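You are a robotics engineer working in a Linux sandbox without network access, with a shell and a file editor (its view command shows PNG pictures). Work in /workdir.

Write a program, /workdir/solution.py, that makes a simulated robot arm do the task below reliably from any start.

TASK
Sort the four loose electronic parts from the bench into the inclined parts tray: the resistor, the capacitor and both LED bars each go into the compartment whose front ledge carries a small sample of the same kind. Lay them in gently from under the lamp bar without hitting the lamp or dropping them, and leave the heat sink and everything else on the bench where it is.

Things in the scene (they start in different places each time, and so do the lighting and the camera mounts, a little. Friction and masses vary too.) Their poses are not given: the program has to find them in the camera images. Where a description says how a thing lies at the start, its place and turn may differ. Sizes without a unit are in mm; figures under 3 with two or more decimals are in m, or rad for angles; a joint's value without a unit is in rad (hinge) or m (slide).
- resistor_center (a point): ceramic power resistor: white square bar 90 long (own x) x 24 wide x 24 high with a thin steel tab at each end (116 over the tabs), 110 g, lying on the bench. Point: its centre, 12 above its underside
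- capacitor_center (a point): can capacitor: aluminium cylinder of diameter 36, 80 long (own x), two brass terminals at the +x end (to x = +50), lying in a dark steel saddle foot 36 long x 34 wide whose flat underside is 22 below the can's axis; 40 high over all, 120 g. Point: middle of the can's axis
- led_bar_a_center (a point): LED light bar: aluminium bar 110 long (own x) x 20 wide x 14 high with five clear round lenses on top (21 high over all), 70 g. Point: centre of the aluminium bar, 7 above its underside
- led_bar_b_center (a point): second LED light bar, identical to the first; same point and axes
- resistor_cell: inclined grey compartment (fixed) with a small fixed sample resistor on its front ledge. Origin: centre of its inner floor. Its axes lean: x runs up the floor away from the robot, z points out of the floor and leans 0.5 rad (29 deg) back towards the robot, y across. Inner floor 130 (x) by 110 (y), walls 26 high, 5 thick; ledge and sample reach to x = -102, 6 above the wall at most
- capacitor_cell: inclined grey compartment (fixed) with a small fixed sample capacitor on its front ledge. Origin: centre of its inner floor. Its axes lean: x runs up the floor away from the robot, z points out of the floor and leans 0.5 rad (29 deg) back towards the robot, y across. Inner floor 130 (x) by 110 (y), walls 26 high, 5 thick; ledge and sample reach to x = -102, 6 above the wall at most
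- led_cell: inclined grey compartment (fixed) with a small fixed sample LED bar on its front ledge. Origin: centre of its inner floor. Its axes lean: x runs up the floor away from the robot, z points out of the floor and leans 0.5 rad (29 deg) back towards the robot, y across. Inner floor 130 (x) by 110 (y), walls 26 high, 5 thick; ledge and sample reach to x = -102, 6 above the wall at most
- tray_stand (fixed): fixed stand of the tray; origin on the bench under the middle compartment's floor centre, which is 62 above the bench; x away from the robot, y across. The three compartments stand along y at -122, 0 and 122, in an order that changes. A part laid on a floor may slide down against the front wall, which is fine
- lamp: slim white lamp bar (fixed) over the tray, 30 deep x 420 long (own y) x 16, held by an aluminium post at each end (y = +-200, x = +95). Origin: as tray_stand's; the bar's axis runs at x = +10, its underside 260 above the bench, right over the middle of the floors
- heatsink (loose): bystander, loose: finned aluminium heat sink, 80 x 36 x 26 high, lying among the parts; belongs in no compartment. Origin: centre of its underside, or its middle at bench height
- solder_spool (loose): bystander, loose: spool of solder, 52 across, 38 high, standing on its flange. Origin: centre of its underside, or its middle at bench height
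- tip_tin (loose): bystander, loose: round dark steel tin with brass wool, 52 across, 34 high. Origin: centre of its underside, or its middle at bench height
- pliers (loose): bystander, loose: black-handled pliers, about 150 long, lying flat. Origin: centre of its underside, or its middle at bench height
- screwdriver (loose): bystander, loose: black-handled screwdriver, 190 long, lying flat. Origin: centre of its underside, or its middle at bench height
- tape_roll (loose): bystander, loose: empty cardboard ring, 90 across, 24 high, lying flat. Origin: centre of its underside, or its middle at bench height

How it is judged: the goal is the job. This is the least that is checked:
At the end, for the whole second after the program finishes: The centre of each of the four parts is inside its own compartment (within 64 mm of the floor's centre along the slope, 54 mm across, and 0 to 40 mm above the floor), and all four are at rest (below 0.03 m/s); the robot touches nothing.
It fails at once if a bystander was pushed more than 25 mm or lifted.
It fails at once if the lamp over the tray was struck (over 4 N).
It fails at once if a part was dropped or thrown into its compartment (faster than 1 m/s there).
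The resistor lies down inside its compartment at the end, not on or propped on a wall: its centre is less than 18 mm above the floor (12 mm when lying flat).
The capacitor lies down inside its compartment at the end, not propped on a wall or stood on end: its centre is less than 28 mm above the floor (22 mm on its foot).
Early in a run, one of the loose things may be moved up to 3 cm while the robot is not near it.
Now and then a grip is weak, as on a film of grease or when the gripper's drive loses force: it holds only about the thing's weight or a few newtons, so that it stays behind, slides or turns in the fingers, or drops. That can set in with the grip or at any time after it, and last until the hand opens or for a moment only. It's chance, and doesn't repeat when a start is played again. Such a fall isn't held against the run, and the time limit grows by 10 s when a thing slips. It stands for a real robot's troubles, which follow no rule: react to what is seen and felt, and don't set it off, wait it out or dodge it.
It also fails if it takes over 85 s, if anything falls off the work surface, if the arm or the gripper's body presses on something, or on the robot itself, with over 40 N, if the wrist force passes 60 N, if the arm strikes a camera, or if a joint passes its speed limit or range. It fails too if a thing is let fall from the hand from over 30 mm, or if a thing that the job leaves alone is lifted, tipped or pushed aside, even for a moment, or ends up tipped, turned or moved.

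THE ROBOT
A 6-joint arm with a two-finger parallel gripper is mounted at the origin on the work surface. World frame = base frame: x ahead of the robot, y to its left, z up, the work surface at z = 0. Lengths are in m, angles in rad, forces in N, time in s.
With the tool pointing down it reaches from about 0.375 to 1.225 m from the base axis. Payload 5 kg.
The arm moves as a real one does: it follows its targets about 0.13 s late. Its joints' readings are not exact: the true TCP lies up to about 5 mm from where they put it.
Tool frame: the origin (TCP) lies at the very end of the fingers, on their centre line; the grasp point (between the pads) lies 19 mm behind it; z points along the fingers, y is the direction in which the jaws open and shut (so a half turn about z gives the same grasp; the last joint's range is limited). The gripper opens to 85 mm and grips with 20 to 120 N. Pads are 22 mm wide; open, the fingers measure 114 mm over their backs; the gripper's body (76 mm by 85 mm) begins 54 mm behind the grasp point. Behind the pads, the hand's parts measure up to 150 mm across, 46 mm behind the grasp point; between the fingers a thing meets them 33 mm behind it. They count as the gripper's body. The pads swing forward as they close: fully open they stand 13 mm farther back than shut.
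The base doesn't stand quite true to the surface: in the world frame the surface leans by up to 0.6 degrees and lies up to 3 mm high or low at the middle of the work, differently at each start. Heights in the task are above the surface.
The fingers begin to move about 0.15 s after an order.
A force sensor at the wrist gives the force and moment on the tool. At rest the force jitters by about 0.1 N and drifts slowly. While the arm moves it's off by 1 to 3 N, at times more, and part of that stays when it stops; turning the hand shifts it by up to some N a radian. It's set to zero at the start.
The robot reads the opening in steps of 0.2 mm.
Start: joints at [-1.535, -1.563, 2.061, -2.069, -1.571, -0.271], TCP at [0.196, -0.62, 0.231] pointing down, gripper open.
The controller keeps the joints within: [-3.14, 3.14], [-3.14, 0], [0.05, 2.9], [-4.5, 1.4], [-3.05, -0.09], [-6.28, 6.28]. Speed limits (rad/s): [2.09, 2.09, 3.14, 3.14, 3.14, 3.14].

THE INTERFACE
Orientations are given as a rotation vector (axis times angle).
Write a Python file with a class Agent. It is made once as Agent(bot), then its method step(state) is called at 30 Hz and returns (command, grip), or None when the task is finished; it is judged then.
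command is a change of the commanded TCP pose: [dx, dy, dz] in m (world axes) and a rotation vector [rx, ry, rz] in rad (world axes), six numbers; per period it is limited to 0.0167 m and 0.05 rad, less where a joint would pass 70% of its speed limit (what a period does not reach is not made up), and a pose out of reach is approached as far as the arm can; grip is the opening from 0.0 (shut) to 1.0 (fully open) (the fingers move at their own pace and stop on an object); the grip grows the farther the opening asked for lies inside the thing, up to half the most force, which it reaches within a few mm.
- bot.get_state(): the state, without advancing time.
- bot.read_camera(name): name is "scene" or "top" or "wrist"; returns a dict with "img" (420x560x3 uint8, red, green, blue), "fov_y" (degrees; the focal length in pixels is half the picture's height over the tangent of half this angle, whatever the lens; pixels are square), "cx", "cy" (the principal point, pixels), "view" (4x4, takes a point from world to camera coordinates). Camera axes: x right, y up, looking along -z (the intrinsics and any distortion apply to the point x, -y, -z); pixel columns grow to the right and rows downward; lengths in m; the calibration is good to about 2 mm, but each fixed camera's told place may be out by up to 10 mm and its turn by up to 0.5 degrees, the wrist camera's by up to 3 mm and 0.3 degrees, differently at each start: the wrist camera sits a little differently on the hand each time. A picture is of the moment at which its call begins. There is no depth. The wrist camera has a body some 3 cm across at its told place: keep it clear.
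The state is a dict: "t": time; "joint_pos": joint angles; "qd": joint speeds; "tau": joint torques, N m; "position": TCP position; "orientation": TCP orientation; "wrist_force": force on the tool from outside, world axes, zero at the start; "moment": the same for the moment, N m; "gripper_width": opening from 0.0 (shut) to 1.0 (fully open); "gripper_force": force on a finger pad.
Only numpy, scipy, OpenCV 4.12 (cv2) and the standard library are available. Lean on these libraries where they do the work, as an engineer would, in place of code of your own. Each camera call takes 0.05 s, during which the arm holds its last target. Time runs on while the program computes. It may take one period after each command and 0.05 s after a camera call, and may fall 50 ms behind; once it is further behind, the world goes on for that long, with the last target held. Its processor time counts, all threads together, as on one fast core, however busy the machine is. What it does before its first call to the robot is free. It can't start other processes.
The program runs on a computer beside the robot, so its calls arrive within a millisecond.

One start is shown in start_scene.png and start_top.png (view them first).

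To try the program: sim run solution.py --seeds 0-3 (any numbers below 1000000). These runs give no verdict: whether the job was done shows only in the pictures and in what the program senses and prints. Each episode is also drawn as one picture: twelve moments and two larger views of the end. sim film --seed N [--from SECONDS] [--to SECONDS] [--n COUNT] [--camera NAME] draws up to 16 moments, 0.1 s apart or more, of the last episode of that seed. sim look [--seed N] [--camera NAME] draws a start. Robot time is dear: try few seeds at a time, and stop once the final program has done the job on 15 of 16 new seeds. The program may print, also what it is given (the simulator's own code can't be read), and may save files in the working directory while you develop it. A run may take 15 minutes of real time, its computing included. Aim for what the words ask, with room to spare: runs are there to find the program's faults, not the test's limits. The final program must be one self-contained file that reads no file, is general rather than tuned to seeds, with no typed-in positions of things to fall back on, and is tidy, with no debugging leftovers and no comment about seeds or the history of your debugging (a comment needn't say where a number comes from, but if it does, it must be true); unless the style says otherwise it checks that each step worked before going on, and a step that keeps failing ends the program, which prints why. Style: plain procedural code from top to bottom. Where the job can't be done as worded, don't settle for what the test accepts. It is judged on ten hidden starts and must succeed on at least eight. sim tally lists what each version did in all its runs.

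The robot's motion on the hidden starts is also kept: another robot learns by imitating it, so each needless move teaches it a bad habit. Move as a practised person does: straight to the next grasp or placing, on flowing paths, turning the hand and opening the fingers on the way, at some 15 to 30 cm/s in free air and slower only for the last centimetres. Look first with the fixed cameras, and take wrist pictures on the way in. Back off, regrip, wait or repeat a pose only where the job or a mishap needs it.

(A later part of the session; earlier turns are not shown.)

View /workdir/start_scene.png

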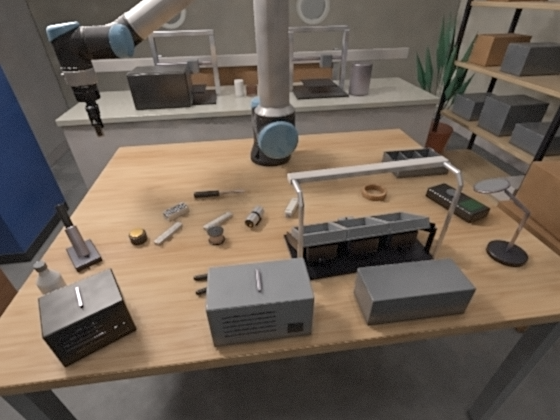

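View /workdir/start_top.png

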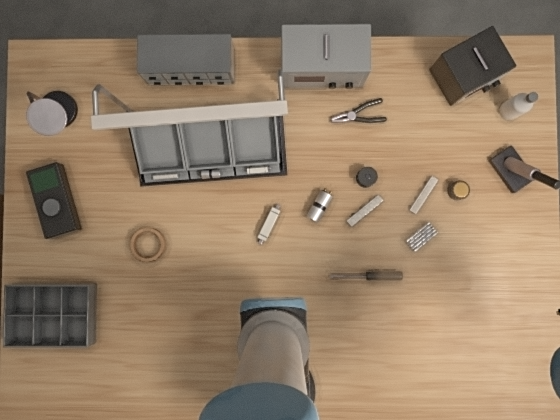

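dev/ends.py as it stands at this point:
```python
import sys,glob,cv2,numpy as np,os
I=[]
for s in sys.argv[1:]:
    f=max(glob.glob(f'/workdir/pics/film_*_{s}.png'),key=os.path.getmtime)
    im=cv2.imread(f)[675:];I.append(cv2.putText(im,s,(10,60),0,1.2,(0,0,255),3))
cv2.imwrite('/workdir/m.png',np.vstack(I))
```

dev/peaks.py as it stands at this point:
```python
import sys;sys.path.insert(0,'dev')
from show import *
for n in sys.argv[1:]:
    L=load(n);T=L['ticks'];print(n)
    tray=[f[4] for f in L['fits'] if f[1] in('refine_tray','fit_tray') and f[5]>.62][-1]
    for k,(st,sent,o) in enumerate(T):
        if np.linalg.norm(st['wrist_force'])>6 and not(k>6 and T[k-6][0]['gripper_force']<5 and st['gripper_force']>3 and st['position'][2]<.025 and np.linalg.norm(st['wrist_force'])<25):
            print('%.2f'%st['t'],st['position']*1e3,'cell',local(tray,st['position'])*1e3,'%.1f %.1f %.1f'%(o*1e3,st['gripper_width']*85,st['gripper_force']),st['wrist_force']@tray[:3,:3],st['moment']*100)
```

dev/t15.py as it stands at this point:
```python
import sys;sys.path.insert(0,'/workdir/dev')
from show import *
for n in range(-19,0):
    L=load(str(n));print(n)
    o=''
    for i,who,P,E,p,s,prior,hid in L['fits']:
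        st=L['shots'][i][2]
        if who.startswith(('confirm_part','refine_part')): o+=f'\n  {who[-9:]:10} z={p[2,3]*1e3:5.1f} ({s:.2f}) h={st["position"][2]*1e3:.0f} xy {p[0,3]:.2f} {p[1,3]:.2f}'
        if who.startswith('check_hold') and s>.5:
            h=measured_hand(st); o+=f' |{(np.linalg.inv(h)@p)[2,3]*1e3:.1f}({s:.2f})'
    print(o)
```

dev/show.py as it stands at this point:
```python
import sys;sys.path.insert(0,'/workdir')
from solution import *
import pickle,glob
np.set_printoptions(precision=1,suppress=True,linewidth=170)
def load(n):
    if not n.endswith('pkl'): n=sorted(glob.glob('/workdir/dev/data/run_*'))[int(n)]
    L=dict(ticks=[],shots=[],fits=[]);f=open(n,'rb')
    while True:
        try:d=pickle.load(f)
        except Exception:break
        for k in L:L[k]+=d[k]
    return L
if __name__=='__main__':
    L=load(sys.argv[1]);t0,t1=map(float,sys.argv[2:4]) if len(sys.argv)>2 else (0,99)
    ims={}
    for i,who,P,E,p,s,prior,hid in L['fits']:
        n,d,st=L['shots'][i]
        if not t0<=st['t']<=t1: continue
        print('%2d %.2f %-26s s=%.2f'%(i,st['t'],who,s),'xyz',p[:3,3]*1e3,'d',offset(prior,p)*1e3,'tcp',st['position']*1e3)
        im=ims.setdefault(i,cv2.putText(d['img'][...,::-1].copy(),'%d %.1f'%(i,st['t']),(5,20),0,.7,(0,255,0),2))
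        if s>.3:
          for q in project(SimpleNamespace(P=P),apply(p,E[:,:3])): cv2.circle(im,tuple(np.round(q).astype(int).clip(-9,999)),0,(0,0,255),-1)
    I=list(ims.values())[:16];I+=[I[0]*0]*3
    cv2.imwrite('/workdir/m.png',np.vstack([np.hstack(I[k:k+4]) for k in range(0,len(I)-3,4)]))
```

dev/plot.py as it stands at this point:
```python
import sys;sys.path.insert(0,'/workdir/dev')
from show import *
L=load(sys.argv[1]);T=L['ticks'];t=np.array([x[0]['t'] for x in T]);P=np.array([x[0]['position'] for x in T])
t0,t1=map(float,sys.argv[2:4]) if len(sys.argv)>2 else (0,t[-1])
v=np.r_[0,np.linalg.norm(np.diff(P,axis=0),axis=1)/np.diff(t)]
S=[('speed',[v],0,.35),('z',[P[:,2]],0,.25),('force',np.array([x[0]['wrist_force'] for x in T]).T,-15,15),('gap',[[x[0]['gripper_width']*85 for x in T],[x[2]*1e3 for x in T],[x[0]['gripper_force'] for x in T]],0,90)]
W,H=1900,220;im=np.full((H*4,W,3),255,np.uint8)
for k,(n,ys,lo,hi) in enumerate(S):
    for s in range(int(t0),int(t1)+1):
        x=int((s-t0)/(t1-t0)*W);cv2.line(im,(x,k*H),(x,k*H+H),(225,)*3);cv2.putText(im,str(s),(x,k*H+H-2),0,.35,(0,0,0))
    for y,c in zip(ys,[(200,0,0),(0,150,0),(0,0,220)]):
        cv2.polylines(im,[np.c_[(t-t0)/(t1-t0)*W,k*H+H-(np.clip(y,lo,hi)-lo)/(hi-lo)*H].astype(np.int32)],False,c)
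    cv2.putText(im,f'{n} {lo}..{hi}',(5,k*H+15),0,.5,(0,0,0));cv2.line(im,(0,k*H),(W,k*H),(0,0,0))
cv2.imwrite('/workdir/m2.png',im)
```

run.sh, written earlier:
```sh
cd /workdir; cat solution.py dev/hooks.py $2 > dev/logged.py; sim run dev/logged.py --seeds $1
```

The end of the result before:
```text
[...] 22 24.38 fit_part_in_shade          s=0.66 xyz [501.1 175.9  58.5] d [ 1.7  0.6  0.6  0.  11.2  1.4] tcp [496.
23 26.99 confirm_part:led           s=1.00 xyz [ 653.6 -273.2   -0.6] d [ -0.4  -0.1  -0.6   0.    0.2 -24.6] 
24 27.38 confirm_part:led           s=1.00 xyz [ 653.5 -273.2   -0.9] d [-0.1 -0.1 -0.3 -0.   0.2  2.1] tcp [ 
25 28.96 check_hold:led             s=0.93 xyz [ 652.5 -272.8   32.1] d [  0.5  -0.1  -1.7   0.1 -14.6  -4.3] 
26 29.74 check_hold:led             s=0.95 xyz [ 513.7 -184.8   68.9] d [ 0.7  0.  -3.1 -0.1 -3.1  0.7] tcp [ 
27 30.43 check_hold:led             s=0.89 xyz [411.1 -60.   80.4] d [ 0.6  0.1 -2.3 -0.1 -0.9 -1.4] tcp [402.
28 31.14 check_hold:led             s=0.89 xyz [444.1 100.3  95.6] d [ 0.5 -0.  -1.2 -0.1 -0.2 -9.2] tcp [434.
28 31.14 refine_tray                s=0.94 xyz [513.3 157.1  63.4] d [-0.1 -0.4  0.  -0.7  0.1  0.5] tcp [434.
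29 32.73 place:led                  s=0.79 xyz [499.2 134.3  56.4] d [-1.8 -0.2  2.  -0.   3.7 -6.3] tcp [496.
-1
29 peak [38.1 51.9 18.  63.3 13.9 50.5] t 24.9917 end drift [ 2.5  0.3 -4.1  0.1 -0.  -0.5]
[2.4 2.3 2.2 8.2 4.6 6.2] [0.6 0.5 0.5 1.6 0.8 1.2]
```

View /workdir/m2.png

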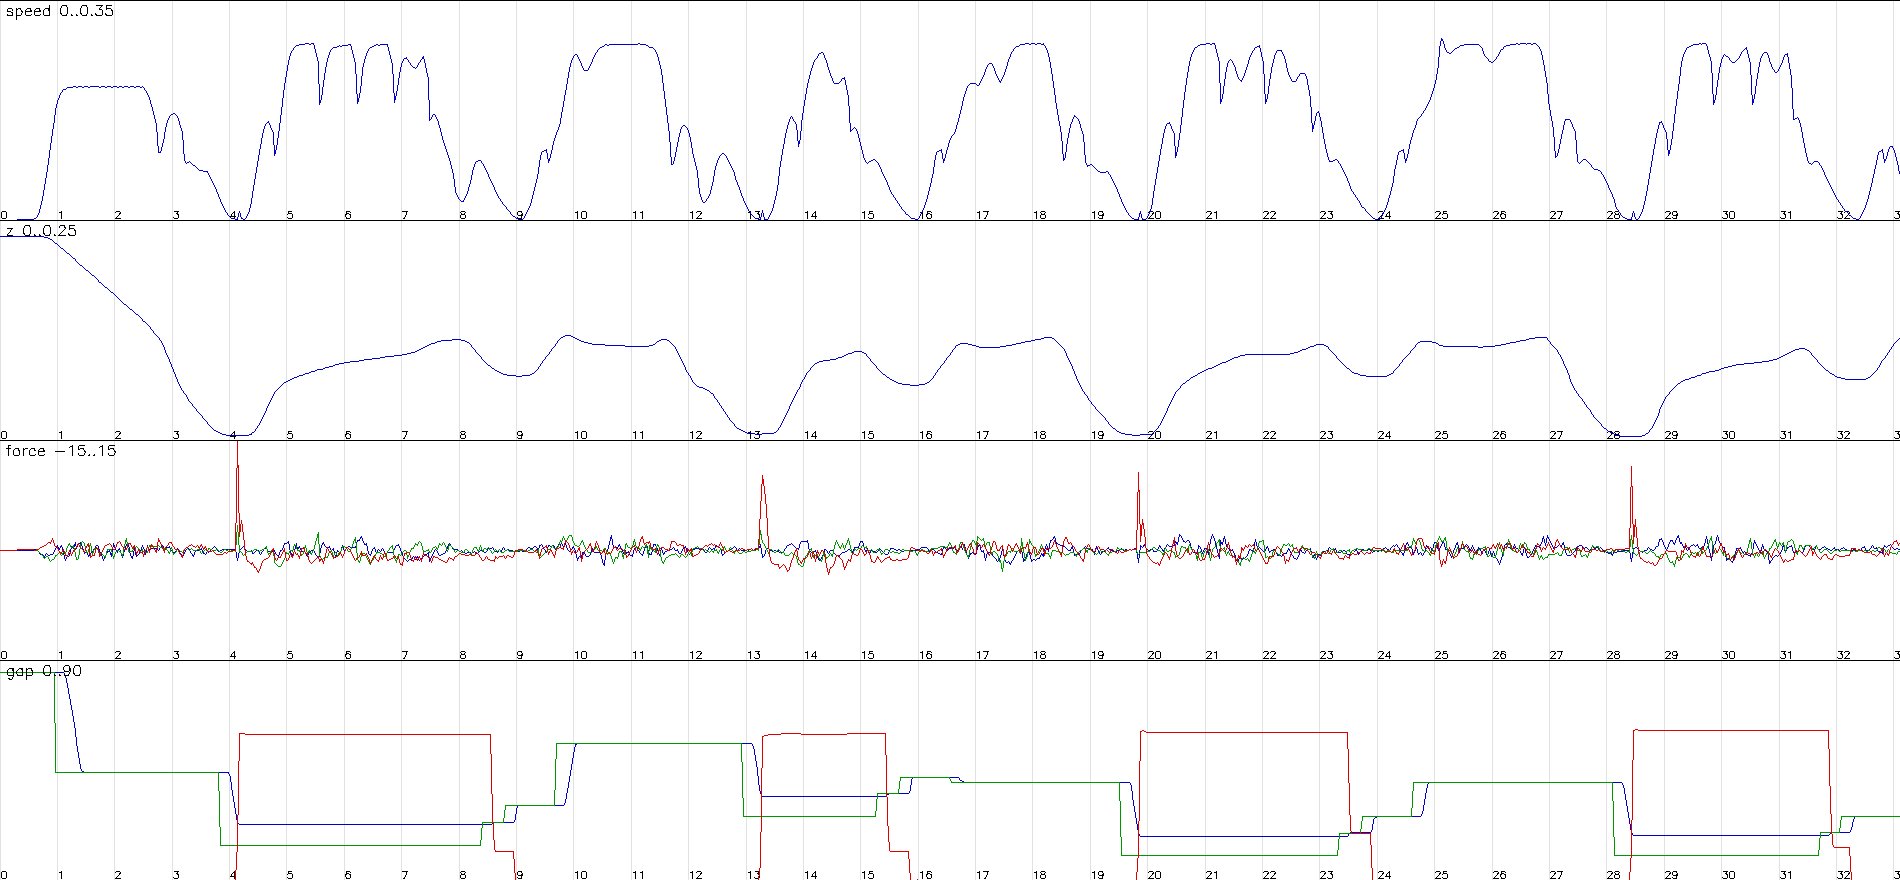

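```bash
cd /workdir && md5sum solution.py; sim run solution.py --seeds 120-123 | grep -v drawn; python3 dev/ends.py 120 121 122 123
```

View /workdir/m.png

```text
9247bc375bf3ccfba1d8b336c5464182  solution.py
seed 120: ran (32.39 s, 0.31 s of it while the program computed)
  peaks (forces smoothed over 0.04 s; joint_speed as a share of its limit): {'wrist_N': 12.03, 'joint_speed': 0.47}
  printed:
    9.7 s: resistor lies in its compartment
    15.1 s: capacitor lies in its compartment
    17.8 s: led: the wrist pictures of it disagree
    24.3 s: led lies in its compartment
    30.7 s: led lies in its compartment
seed 121: ran (31.85 s, 0.32 s of it while the program computed)
  peaks (forces smoothed over 0.04 s; joint_speed as a share of its limit): {'wrist_N': 11.25, 'joint_speed': 0.48}
  printed:
    8.9 s: led lies in its compartment
    16.6 s: resistor lies in its compartment
    23.2 s: led lies in its compartment
    30.2 s: capacitor lies in its compartment
seed 122: ran (27.78 s, 0.3 s of it while the program computed)
  peaks (forces smoothed over 0.04 s; joint_speed as a share of its limit): {'wrist_N': 12.81, 'joint_speed': 0.52}
  printed:
    8.2 s: led lies in its compartment
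    13.7 s: led lies in its compartment
    20.0 s: capacitor lies in its compartment
    26.1 s: resistor lies in its compartment
seed 123: ran (30.35 s, 0.33 s of it while the program computed)
  peaks (forces smoothed over 0.04 s; joint_speed as a share of its limit): {'wrist_N': 41.46, 'joint_speed': 0.54}
  printed:
    8.9 s: led lies in its compartment
    14.4 s: led lies in its compartment
    21.1 s: capacitor lies in its compartment
    28.7 s: resistor lies in its compartment
4 run
```

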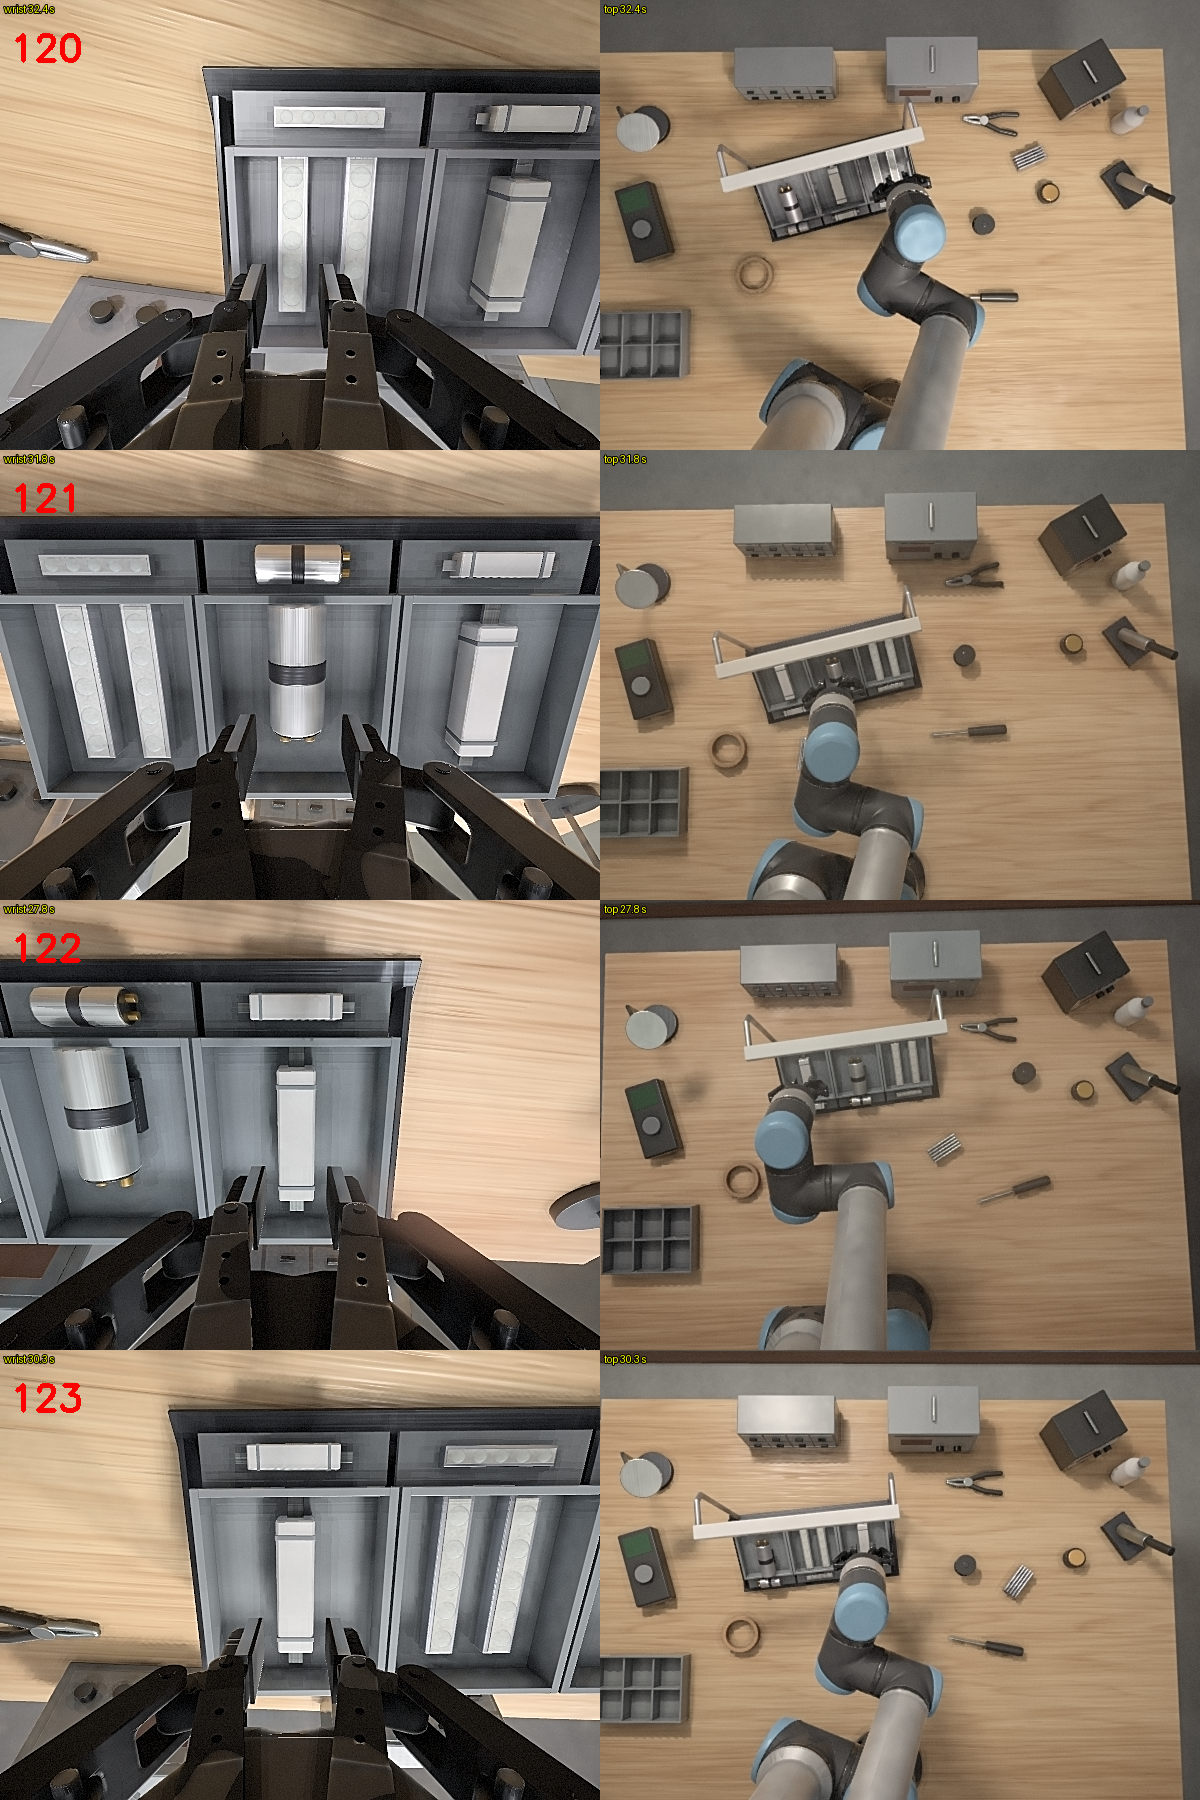

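```bash
cd /workdir && bash dev/run.sh 123; python3 dev/peaks.py -1; python3 dev/t15.py | tail -12; bash dev/run.sh 120; python3 dev/show.py -1 15 21 | cut -c1-150
```

View /workdir/m.png

```text
seed 123: ran (30.23 s, 0.32 s of it while the program computed)
  peaks (forces smoothed over 0.04 s; joint_speed as a share of its limit): {'wrist_N': 9.96, 'joint_speed': 0.54}
  printed:
    /workdir/dev/data/run_1799224375253.pkl
    8.9 s: led lies in its compartment
    14.3 s: led lies in its compartment
    21.0 s: capacitor lies in its compartment
    28.6 s: resistor lies in its compartment
seed 123 drawn, picture: /workdir/pics/film_61_123.png
1 run
-1
  _part:led  z= -0.6 (1.00) h=113 xy 0.65 -0.27
  _part:led  z= -0.9 (1.00) h=67 xy 0.65 -0.27 |6.2(0.93) |7.6(0.95) |6.8(0.89) |5.7(0.89)
-1

  _part:led  z=  0.8 (1.00) h=118 xy 0.59 -0.30
  _part:led  z=  0.7 (0.99) h=68 xy 0.59 -0.30 |4.8(0.91) |5.0(0.79) |4.9(0.93) |3.8(0.81) |4.3(0.79)
  _part:led  z=  4.6 (1.00) h=112 xy 0.39 0.24
  _part:led  z=  4.4 (0.96) h=63 xy 0.39 0.24 |3.0(0.84) |5.2(0.82)
  capacitor  z= -0.2 (0.86) h=119 xy 0.42 -0.12
  capacitor  z= -0.1 (0.92) h=74 xy 0.42 -0.12 |9.4(0.82) |9.4(0.92) |9.3(0.88)
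  :resistor  z=  0.7 (1.00) h=116 xy 0.59 -0.22
  :resistor  z=  1.3 (0.92) h=70 xy 0.59 -0.22 |7.3(0.87) |8.4(0.82) |8.6(0.59)
seed 120: ran (31.52 s, 0.33 s of it while the program computed)
  peaks (forces smoothed over 0.04 s; joint_speed as a share of its limit): {'wrist_N': 11.21, 'joint_speed': 0.47}
  printed:
    /workdir/dev/data/run_1799224410224.pkl
    9.6 s: resistor lies in its compartment
    15.9 s: capacitor lies in its compartment
    23.4 s: led lies in its compartment
    29.8 s: led lies in its compartment
seed 120 drawn, picture: /workdir/pics/film_62_120.png
1 run
18 15.89 place:capacitor            s=0.85 xyz [546.2 225.8  45.5] d [ 0.5  0.2 -0.3  0.1 15.3  6.6] tcp [548.8 228.6  80.2]
19 17.98 confirm_part:led           s=0.79 xyz [ 345.8 -237.5    4.1] d [ -0.9   1.9   4.1  -0.1   0.  -10.6] tcp [ 379.5 -207.2  112.8]
20 18.52 confirm_part:led           s=0.74 xyz [ 344.8 -238.2   -1.4] d [  0.1  -1.2  -5.4  -0.    0.6 -14.7] tcp [ 355.7 -239.8   61.6]
21 20.21 check_hold:led             s=0.92 xyz [ 345.8 -237.1   33.2] d [-0.1 -0.1 -0.2  0.  -3.2 -0.1] tcp [ 350.1 -244.    37.9]
22 20.96 check_hold:led             s=0.94 xyz [ 443.9 -123.6   78.7] d [ 0.2 -0.  -2.1  0.1 -5.4 -0.3] tcp [ 450.2 -127.3   85.9]
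```

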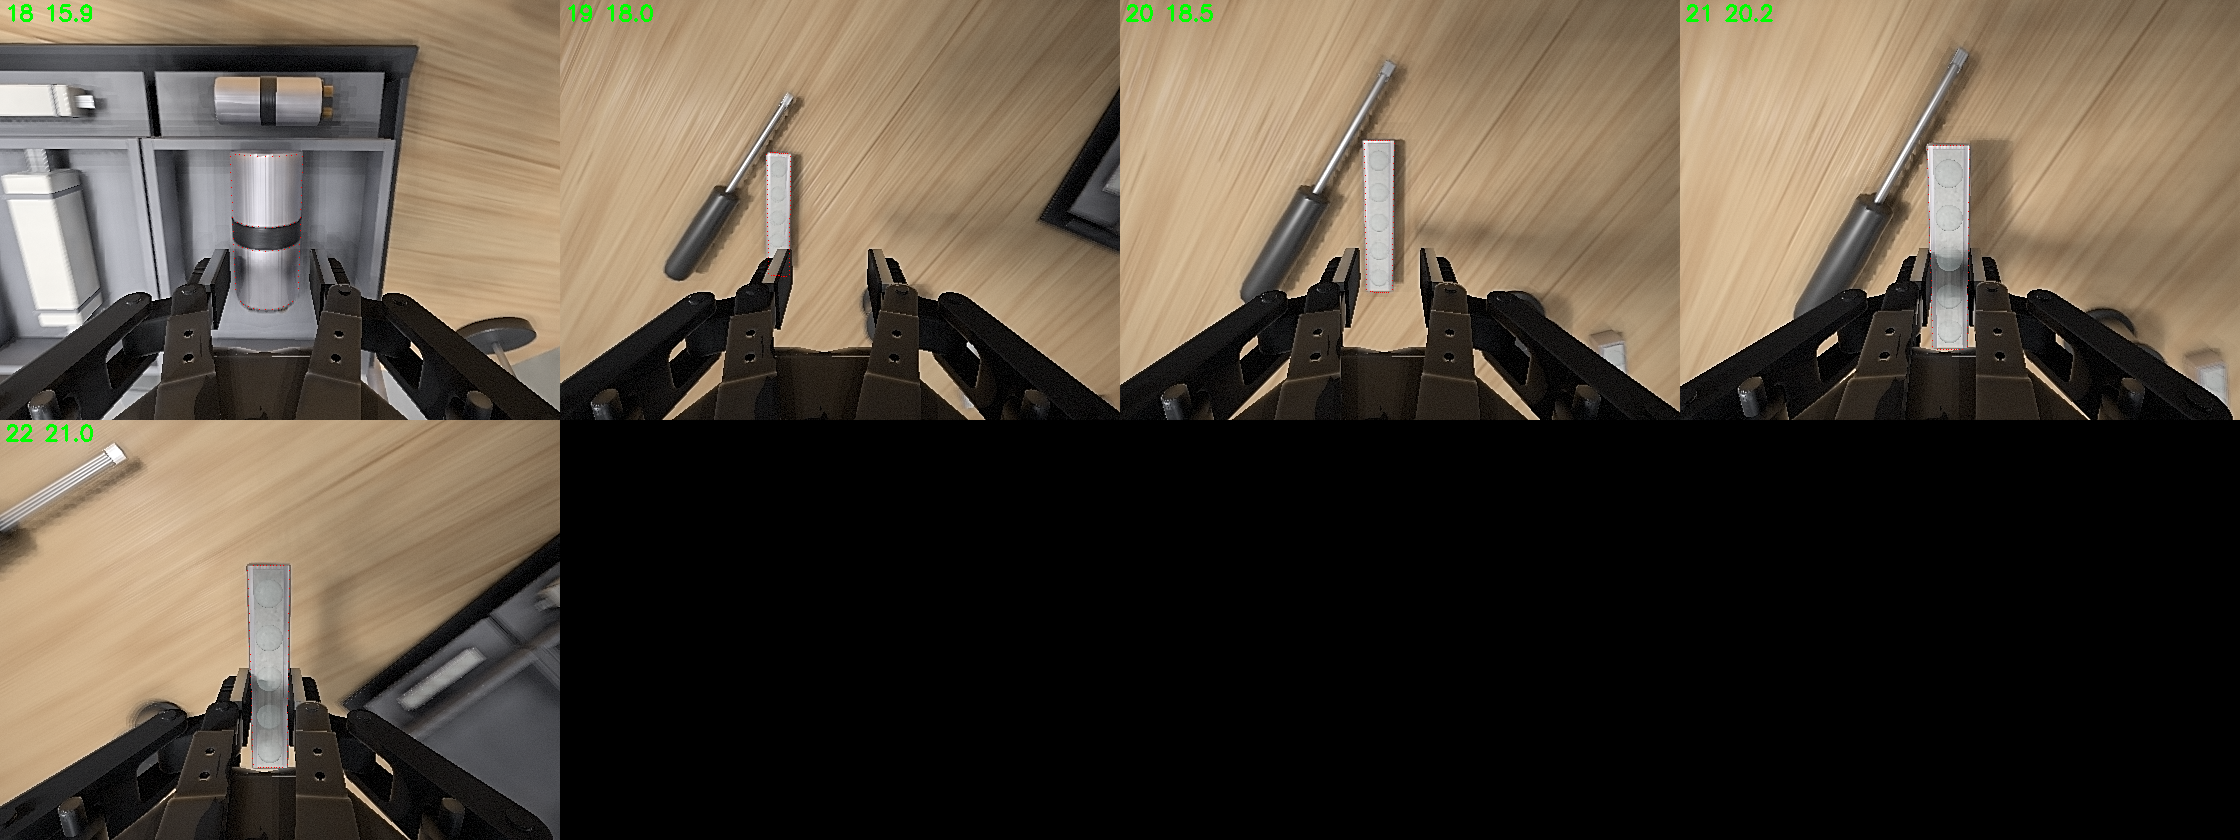

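```bash
cd /workdir && python3 dev/show.py -2 8 30 | cut -c1-150; python3 dev/plot.py -2; sim tally | tail -12
```

View /workdir/m.png

View /workdir/m2.png

```text
 9 8.87 place:led                  s=0.97 xyz [549.3 186.9  61.5] d [ -2.   -0.5   1.7  -0.  -16.5  -1.4] tcp [549.2 187.3  86.4]
10 9.75 confirm_part:led           s=1.00 xyz [388.4 237.5   4.6] d [-1.5 -0.5  4.6  0.1  0.1  5.2] tcp [394.7 212.4 112. ]
11 10.30 confirm_part:led           s=0.96 xyz [388.3 237.8   4.4] d [-0.2  0.3 -0.2  0.   0.4  2.8] tcp [385.3 231.8  62.6]
12 12.02 check_hold:led             s=0.84 xyz [389.1 236.8  41. ] d [-0.1  0.2  1.5 -0.2  2.8  5.9] tcp [389.2 236.5  44.1]
13 12.70 check_hold:led             s=0.82 xyz [487.7 162.7 100.8] d [ -1.5   0.1  -0.7  -0.2 -23.3  -3.4] tcp [487.5 162.3 106.2]
13 12.70 refine_tray                s=0.91 xyz [562.5 167.9  65.5] d [-0.3  0.2 -0.1  0.1  0.6  0.2] tcp [487.5 162.3 106.2]
14 14.32 place:led                  s=0.92 xyz [553.8 145.9  61.1] d [ -1.6   0.    1.4  -0.  -15.3   1.9] tcp [553.4 145.7  86.2]
15 15.77 confirm_part:capacitor     s=0.86 xyz [ 423.4 -116.1   -0.2] d [ -1.7  -1.8  -0.2   0.   -0.  -19.1] tcp [432.2 -99.9 118.9]
16 16.15 confirm_part:capacitor     s=0.92 xyz [ 423.1 -116.    -0.1] d [-0.2 -0.2  0.1  0.   0.   0.5] tcp [ 428.  -118.4   74.2]
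17 17.73 check_hold:capacitor       s=0.82 xyz [ 423.1 -114.3   35.2] d [-0.2 -0.   0.6  0.  -1.9  0.6] tcp [ 423.2 -114.5   44.5]
18 18.52 check_hold:capacitor       s=0.92 xyz [422.8  50.1  75.1] d [-0.4  0.   0.6 -0.   3.4 -0.2] tcp [422.4  49.8  84.5]
19 19.40 check_hold:capacitor       s=0.88 xyz [472.  255.1  98.5] d [-0.8  0.   0.7 -0.  13.2 -1.5] tcp [469.8 254.8 107.5]
19 19.40 refine_tray                s=1.00 xyz [562.8 168.6  65.9] d [ 0.5  0.6  0.1 -0.3 -0.2 -0.3] tcp [469.8 254.8 107.5]
20 21.02 place:capacitor            s=0.86 xyz [528.1 286.4  53.6] d [ 1.6  0.8 -0.4 -0.  13.1 13.9] tcp [530.2 287.7  87.8]
21 23.57 confirm_part:resistor      s=1.00 xyz [ 591.9 -216.3    0.7] d [ 0.2 -0.7  0.7  0.   0.3 -7.5] tcp [ 583.8 -208.5  115.8]
22 23.95 confirm_part:resistor      s=0.92 xyz [ 591.8 -215.9    1.3] d [-0.4 -0.   0.6 -0.   0.4  2.5] tcp [ 595.5 -218.3   69.9]
23 25.50 check_hold:resistor        s=0.87 xyz [ 590.6 -214.8   35.8] d [-0.2  0.1 -0.3 -0.2  3.6  2.1] tcp [ 590.6 -215.    43.1]
24 26.28 check_hold:resistor        s=0.82 xyz [ 470.2 -110.2   84.5] d [  0.6   0.3  -1.4  -0.5 -10.6   2.6] tcp [ 469.4 -110.1   92.8]
25 26.93 check_hold:resistor        s=0.59 xyz [507.3  16.8 100.6] d [-0.1  0.2 -1.6  0.5  9.8  8.8] tcp [504.4  16.3 108.7]
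25 26.93 refine_tray                s=0.97 xyz [561.4 166.9  64.9] d [-1.8 -1.5 -0.1  0.9  0.2  1.2] tcp [504.4  16.3 108.7]
26 28.55 place:resistor             s=0.88 xyz [568.   44.7  61.5] d [-0.3 -0.2  0.4  0.1  5.4 -4.9] tcp [561.5  44.1  88.5]
version 8, dev/logged.py: 1 runs, on seeds 6; peak wrist force 11 N, highest fall 38 mm, largest shift of a thing to be left alone 0 mm
version 9, dev/logged.py: 1 runs, on seeds 7; peak wrist force 60 N, highest fall 0 mm, largest shift of a thing to be left alone 0 mm
version 10, dev/logged.py: 1 runs, on seeds 7; peak wrist force 27 N, highest fall 20 mm, largest shift of a thing to be left alone 0 mm
version 11, dev/logged.py: 8 runs, on seeds 8-15; peak wrist force 52 N, highest fall 2 mm, largest shift of a thing to be left alone 0 mm
version 12, dev/logged.py: 3 runs, on seeds 12,14-15; peak wrist force 11 N, highest fall 2 mm, largest shift of a thing to be left alone 0 mm
version 13, dev/logged.py: 3 runs, on seeds 16-17,107; peak wrist force 11 N, highest fall 2 mm, largest shift of a thing to be left alone 0 mm
version 14, solution.py: 8 runs, on seeds 100-107; peak wrist force 13 N, highest fall 24 mm, largest shift of a thing to be left alone 0 mm
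version 15, solution.py: 8 runs, on seeds 108-115; peak wrist force 12 N, highest fall 2 mm, largest shift of a thing to be left alone 0 mm
version 16, solution.py: 5 runs, on seeds 112,116-119; peak wrist force 51 N, highest fall 2 mm, largest shift of a thing to be left alone 0 mm
version 17, dev/logged.py: 1 runs, on seeds 118; peak wrist force 50 N, highest fall 2 mm, largest shift of a thing to be left alone 0 mm
version 18, dev/logged.py: 3 runs, on seeds 118,120,123; peak wrist force 11 N, highest fall 2 mm, largest shift of a thing to be left alone 0 mm
version 19, solution.py as it stands: 4 runs, on seeds 120-123; peak wrist force 42 N, highest fall 2 mm, largest shift of a thing to be left alone 0 mm
```

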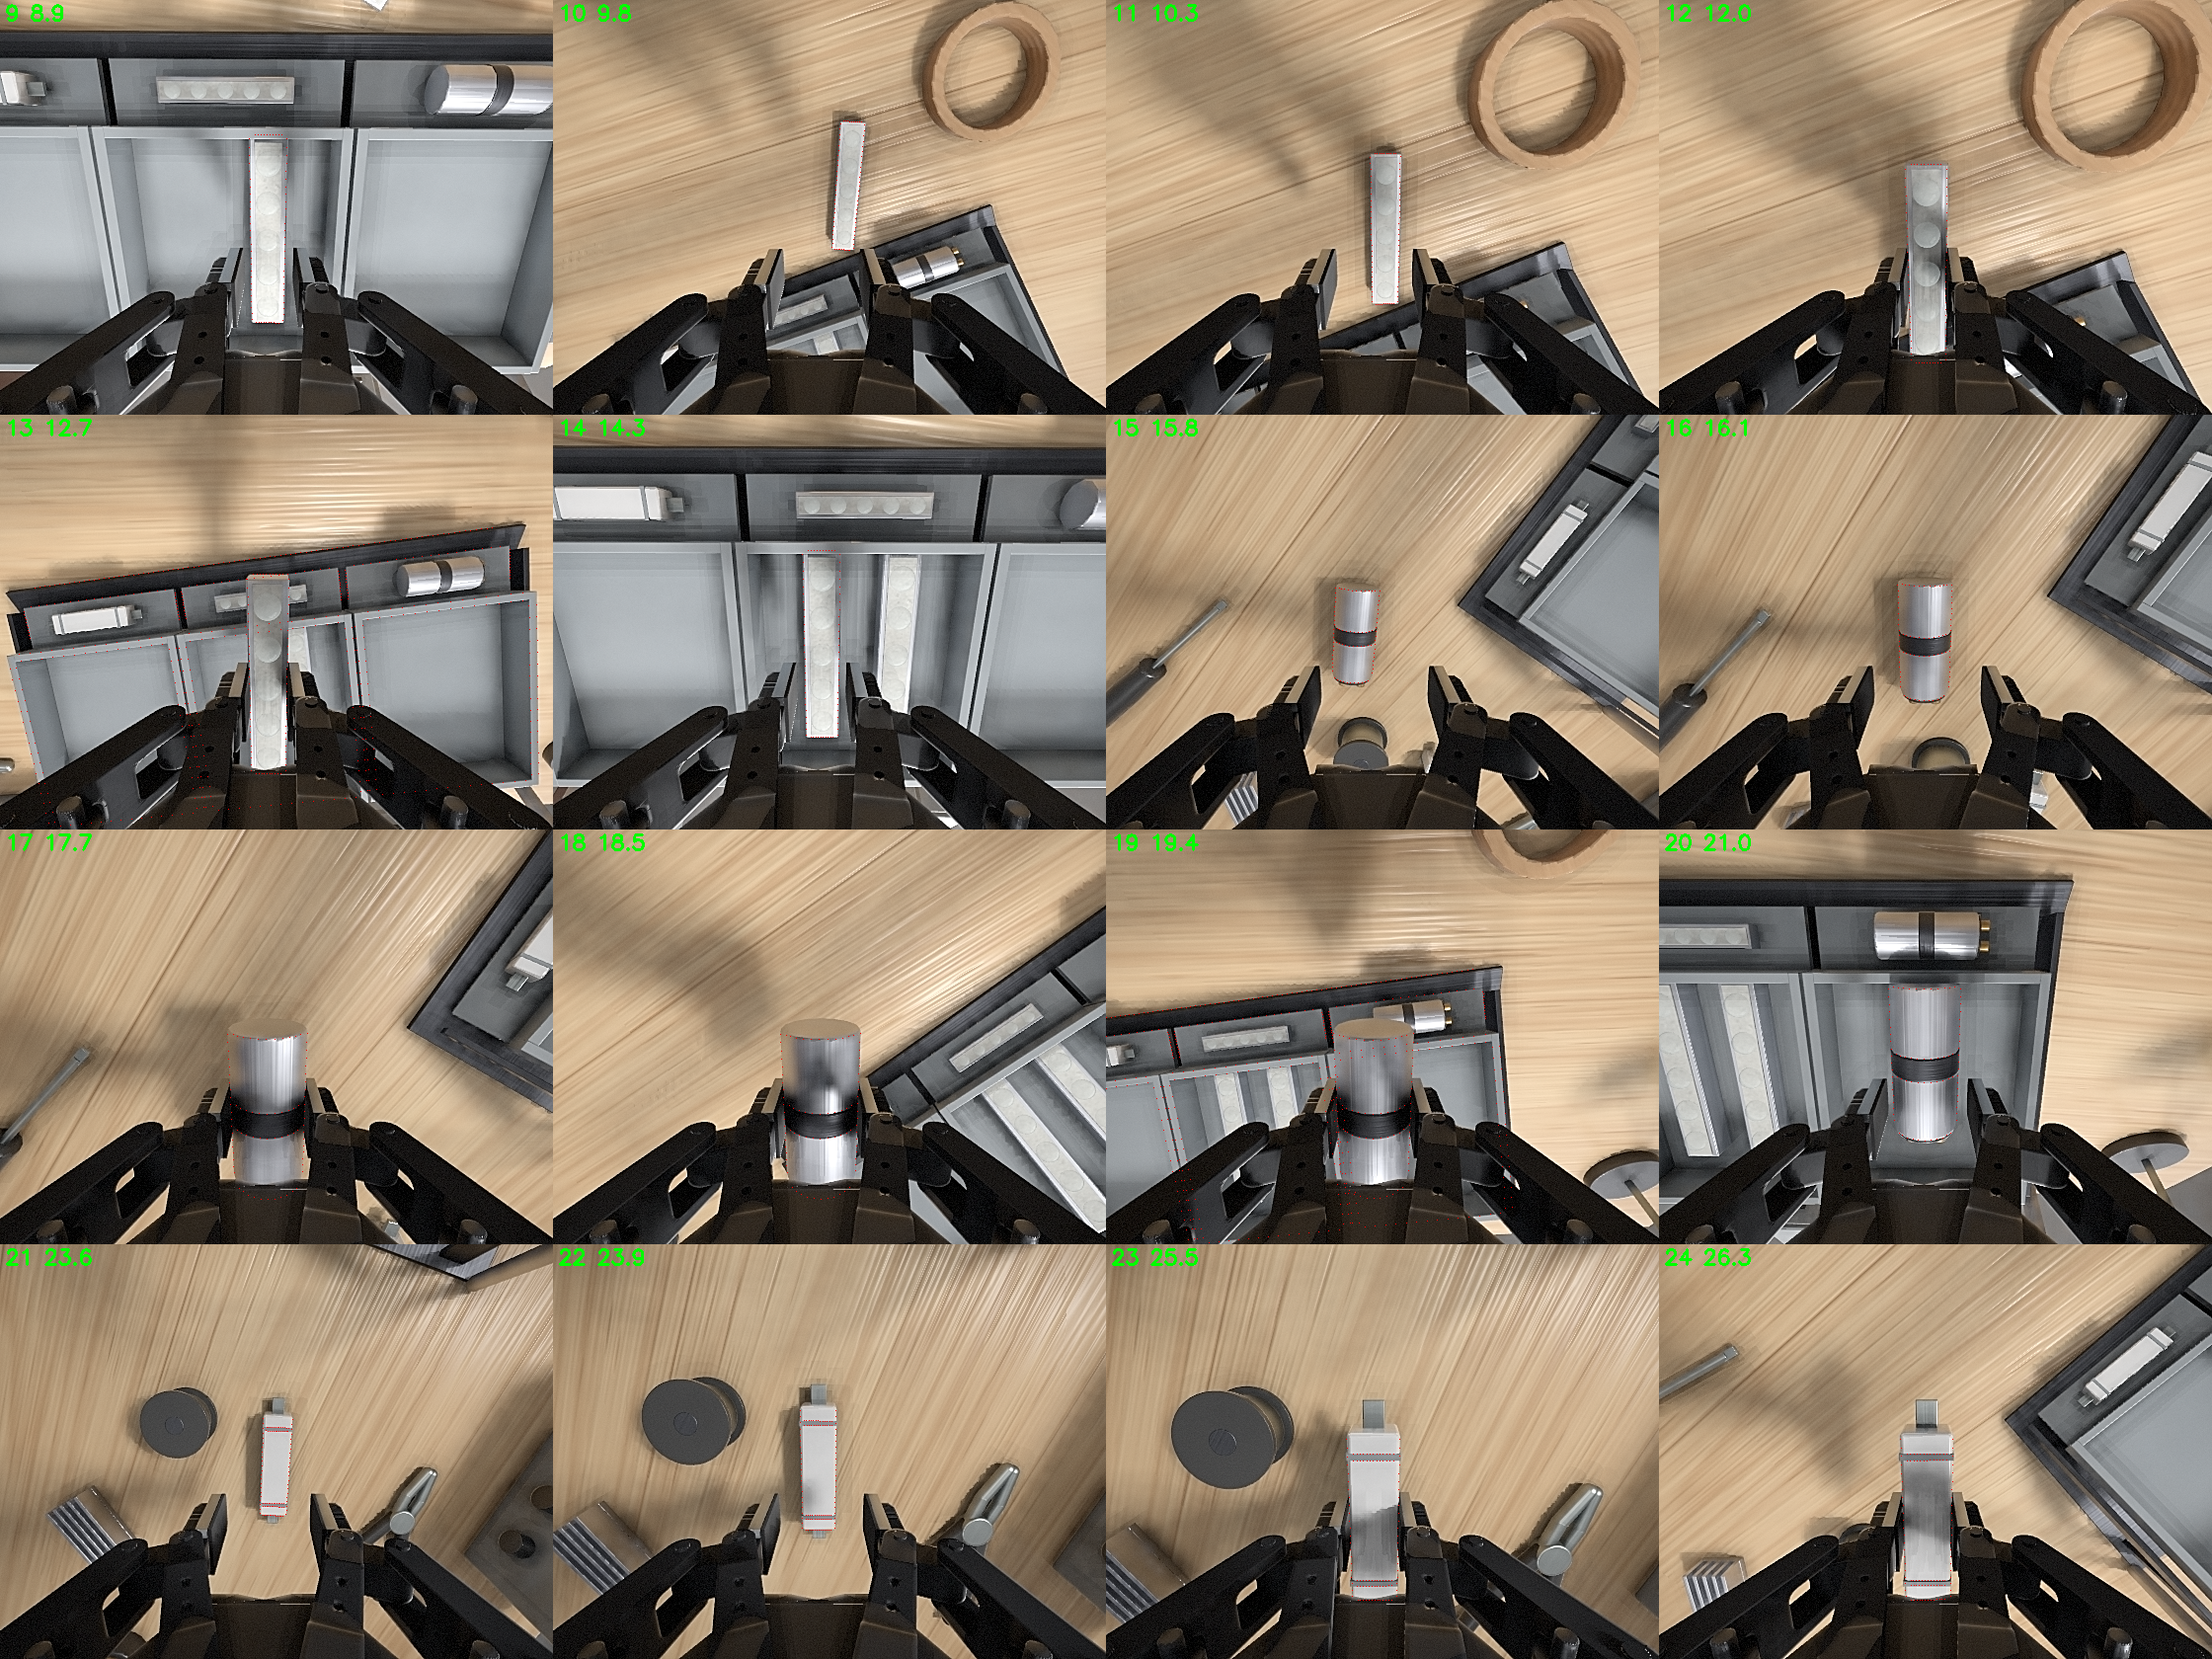

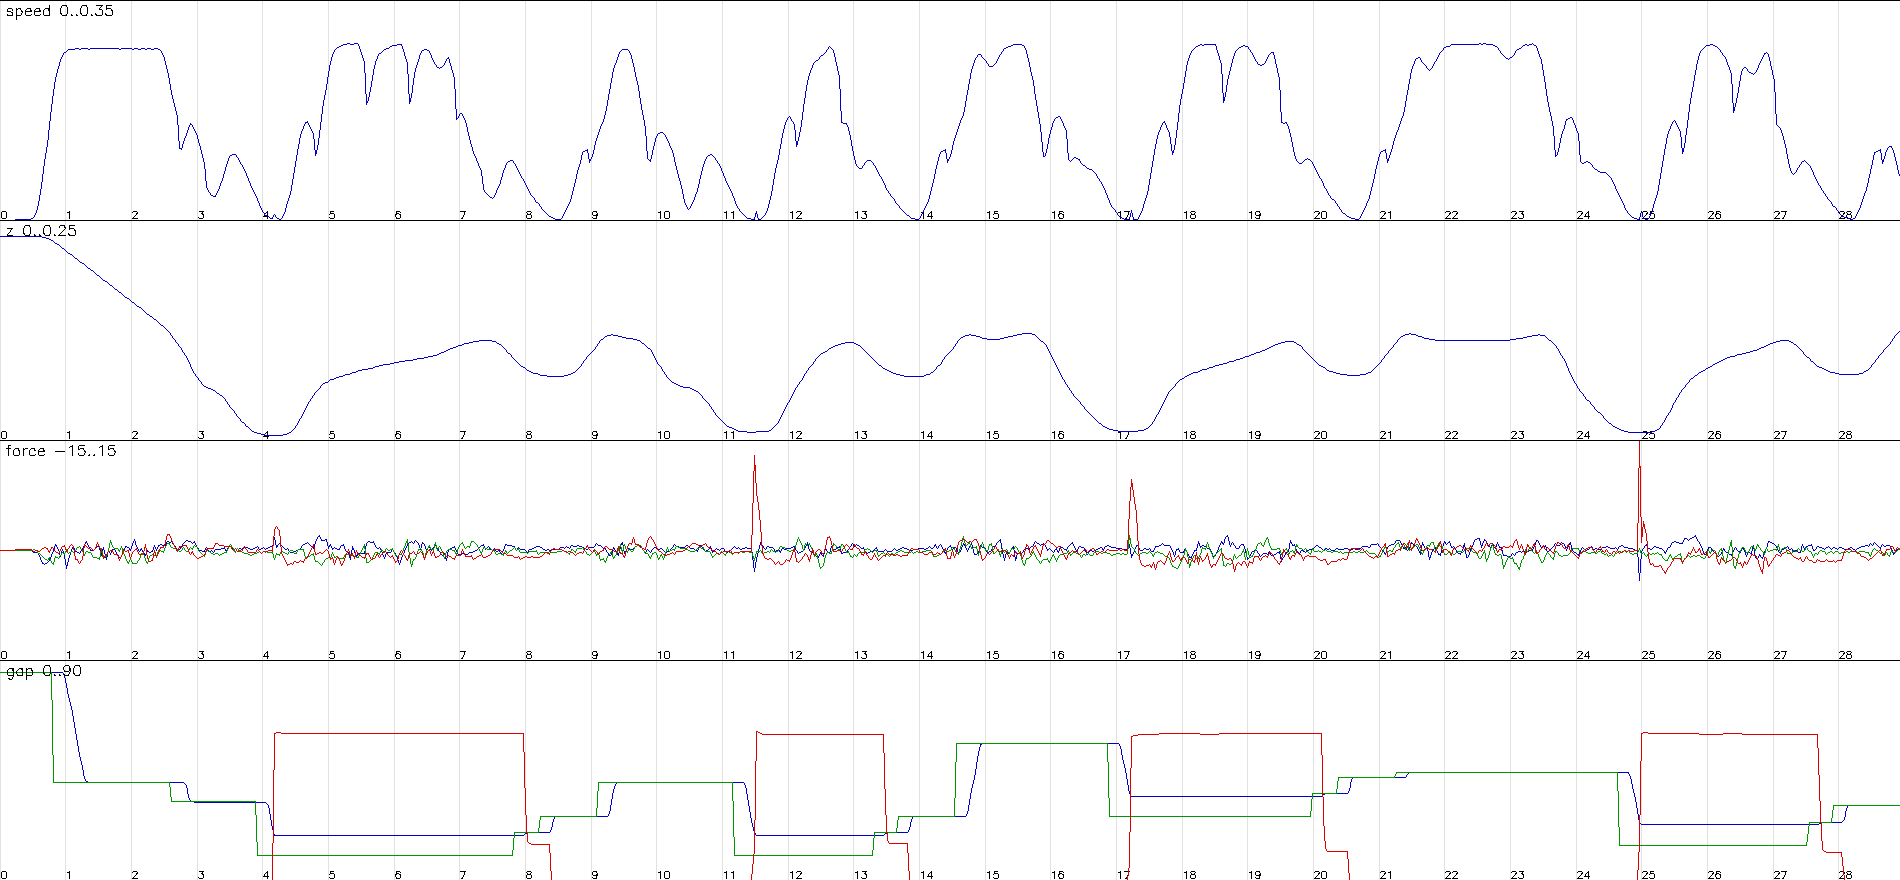

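```bash
cd /workdir && cat > dev/t28.py <<'E'
import sys;sys.path.insert(0,'/workdir/dev')
from show import *
N=len(glob.glob('/workdir/dev/data/run_*'));rng=np.random.default_rng(0);cnt=0
for n in range(16,N):
    L=load(str(n))
    for i,who,P,E,p,s,prior,hid in L['fits']:
        st=L['shots'][i][2]
        if who.startswith('confirm_part') and s>.6:
            v=make_view(L['shots'][i][1]);v.P=P;v.hidden=hid;v.eye=-np.linalg.solve(P[:,:3],P[:,3]);R=[]
            for k in range(14):
                part=SimpleNamespace(kind=who.split(':')[1],pose=p@frame(rng.uniform(-1,1,3)*(.0015,.001,.002),yaw=rng.uniform(-.01,.01)),rests_on='bench',handled=False)
                if confirm_part(part,v,.003): R.append((part.pose[2,3]-p[2,3])*1e3)
            cnt+=1
            if R and (min(R)<-1.5 or max(R)>1.5 or len(R)<14): print(n,i,who,'h=%.0f'%(st['position'][2]*1e3),np.sort(R))
print(cnt,N)
E
OMP_NUM_THREADS=1 python3 dev/t28.py
```

```text
21 4 confirm_part:capacitor h=67 [-1.8 -1.7 -1.7 -1.6 -1.5 -1.4 -1.4 -1.3 -1.2 -1.2 -1.2 -1.2 -1.  -1. ]
21 12 confirm_part:led h=73 [-5.4 -5.4 -5.4 -5.4 -5.4 -5.4 -5.4 -5.3 -5.3 -5.3 -5.3 -5.2 -5.2 -5. ]
21 26 confirm_part:led h=67 [-1.7 -1.7 -1.7 -1.7 -1.7 -1.6 -1.6 -1.6 -1.6 -1.6 -1.6 -1.6 -1.6 -1.5]
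23 9 confirm_part:led h=111 [-0.4 -0.1 -0.   0.   0.   0.2  0.3  0.4  0.5  0.9  1.   1.3  1.4  1.7]
31 19 confirm_part:led h=113 [0.3 0.5 1.  1.3 1.6 3.1 3.1 3.4 3.4 3.5 3.6 3.6 4.1 4.4]
128 32
```

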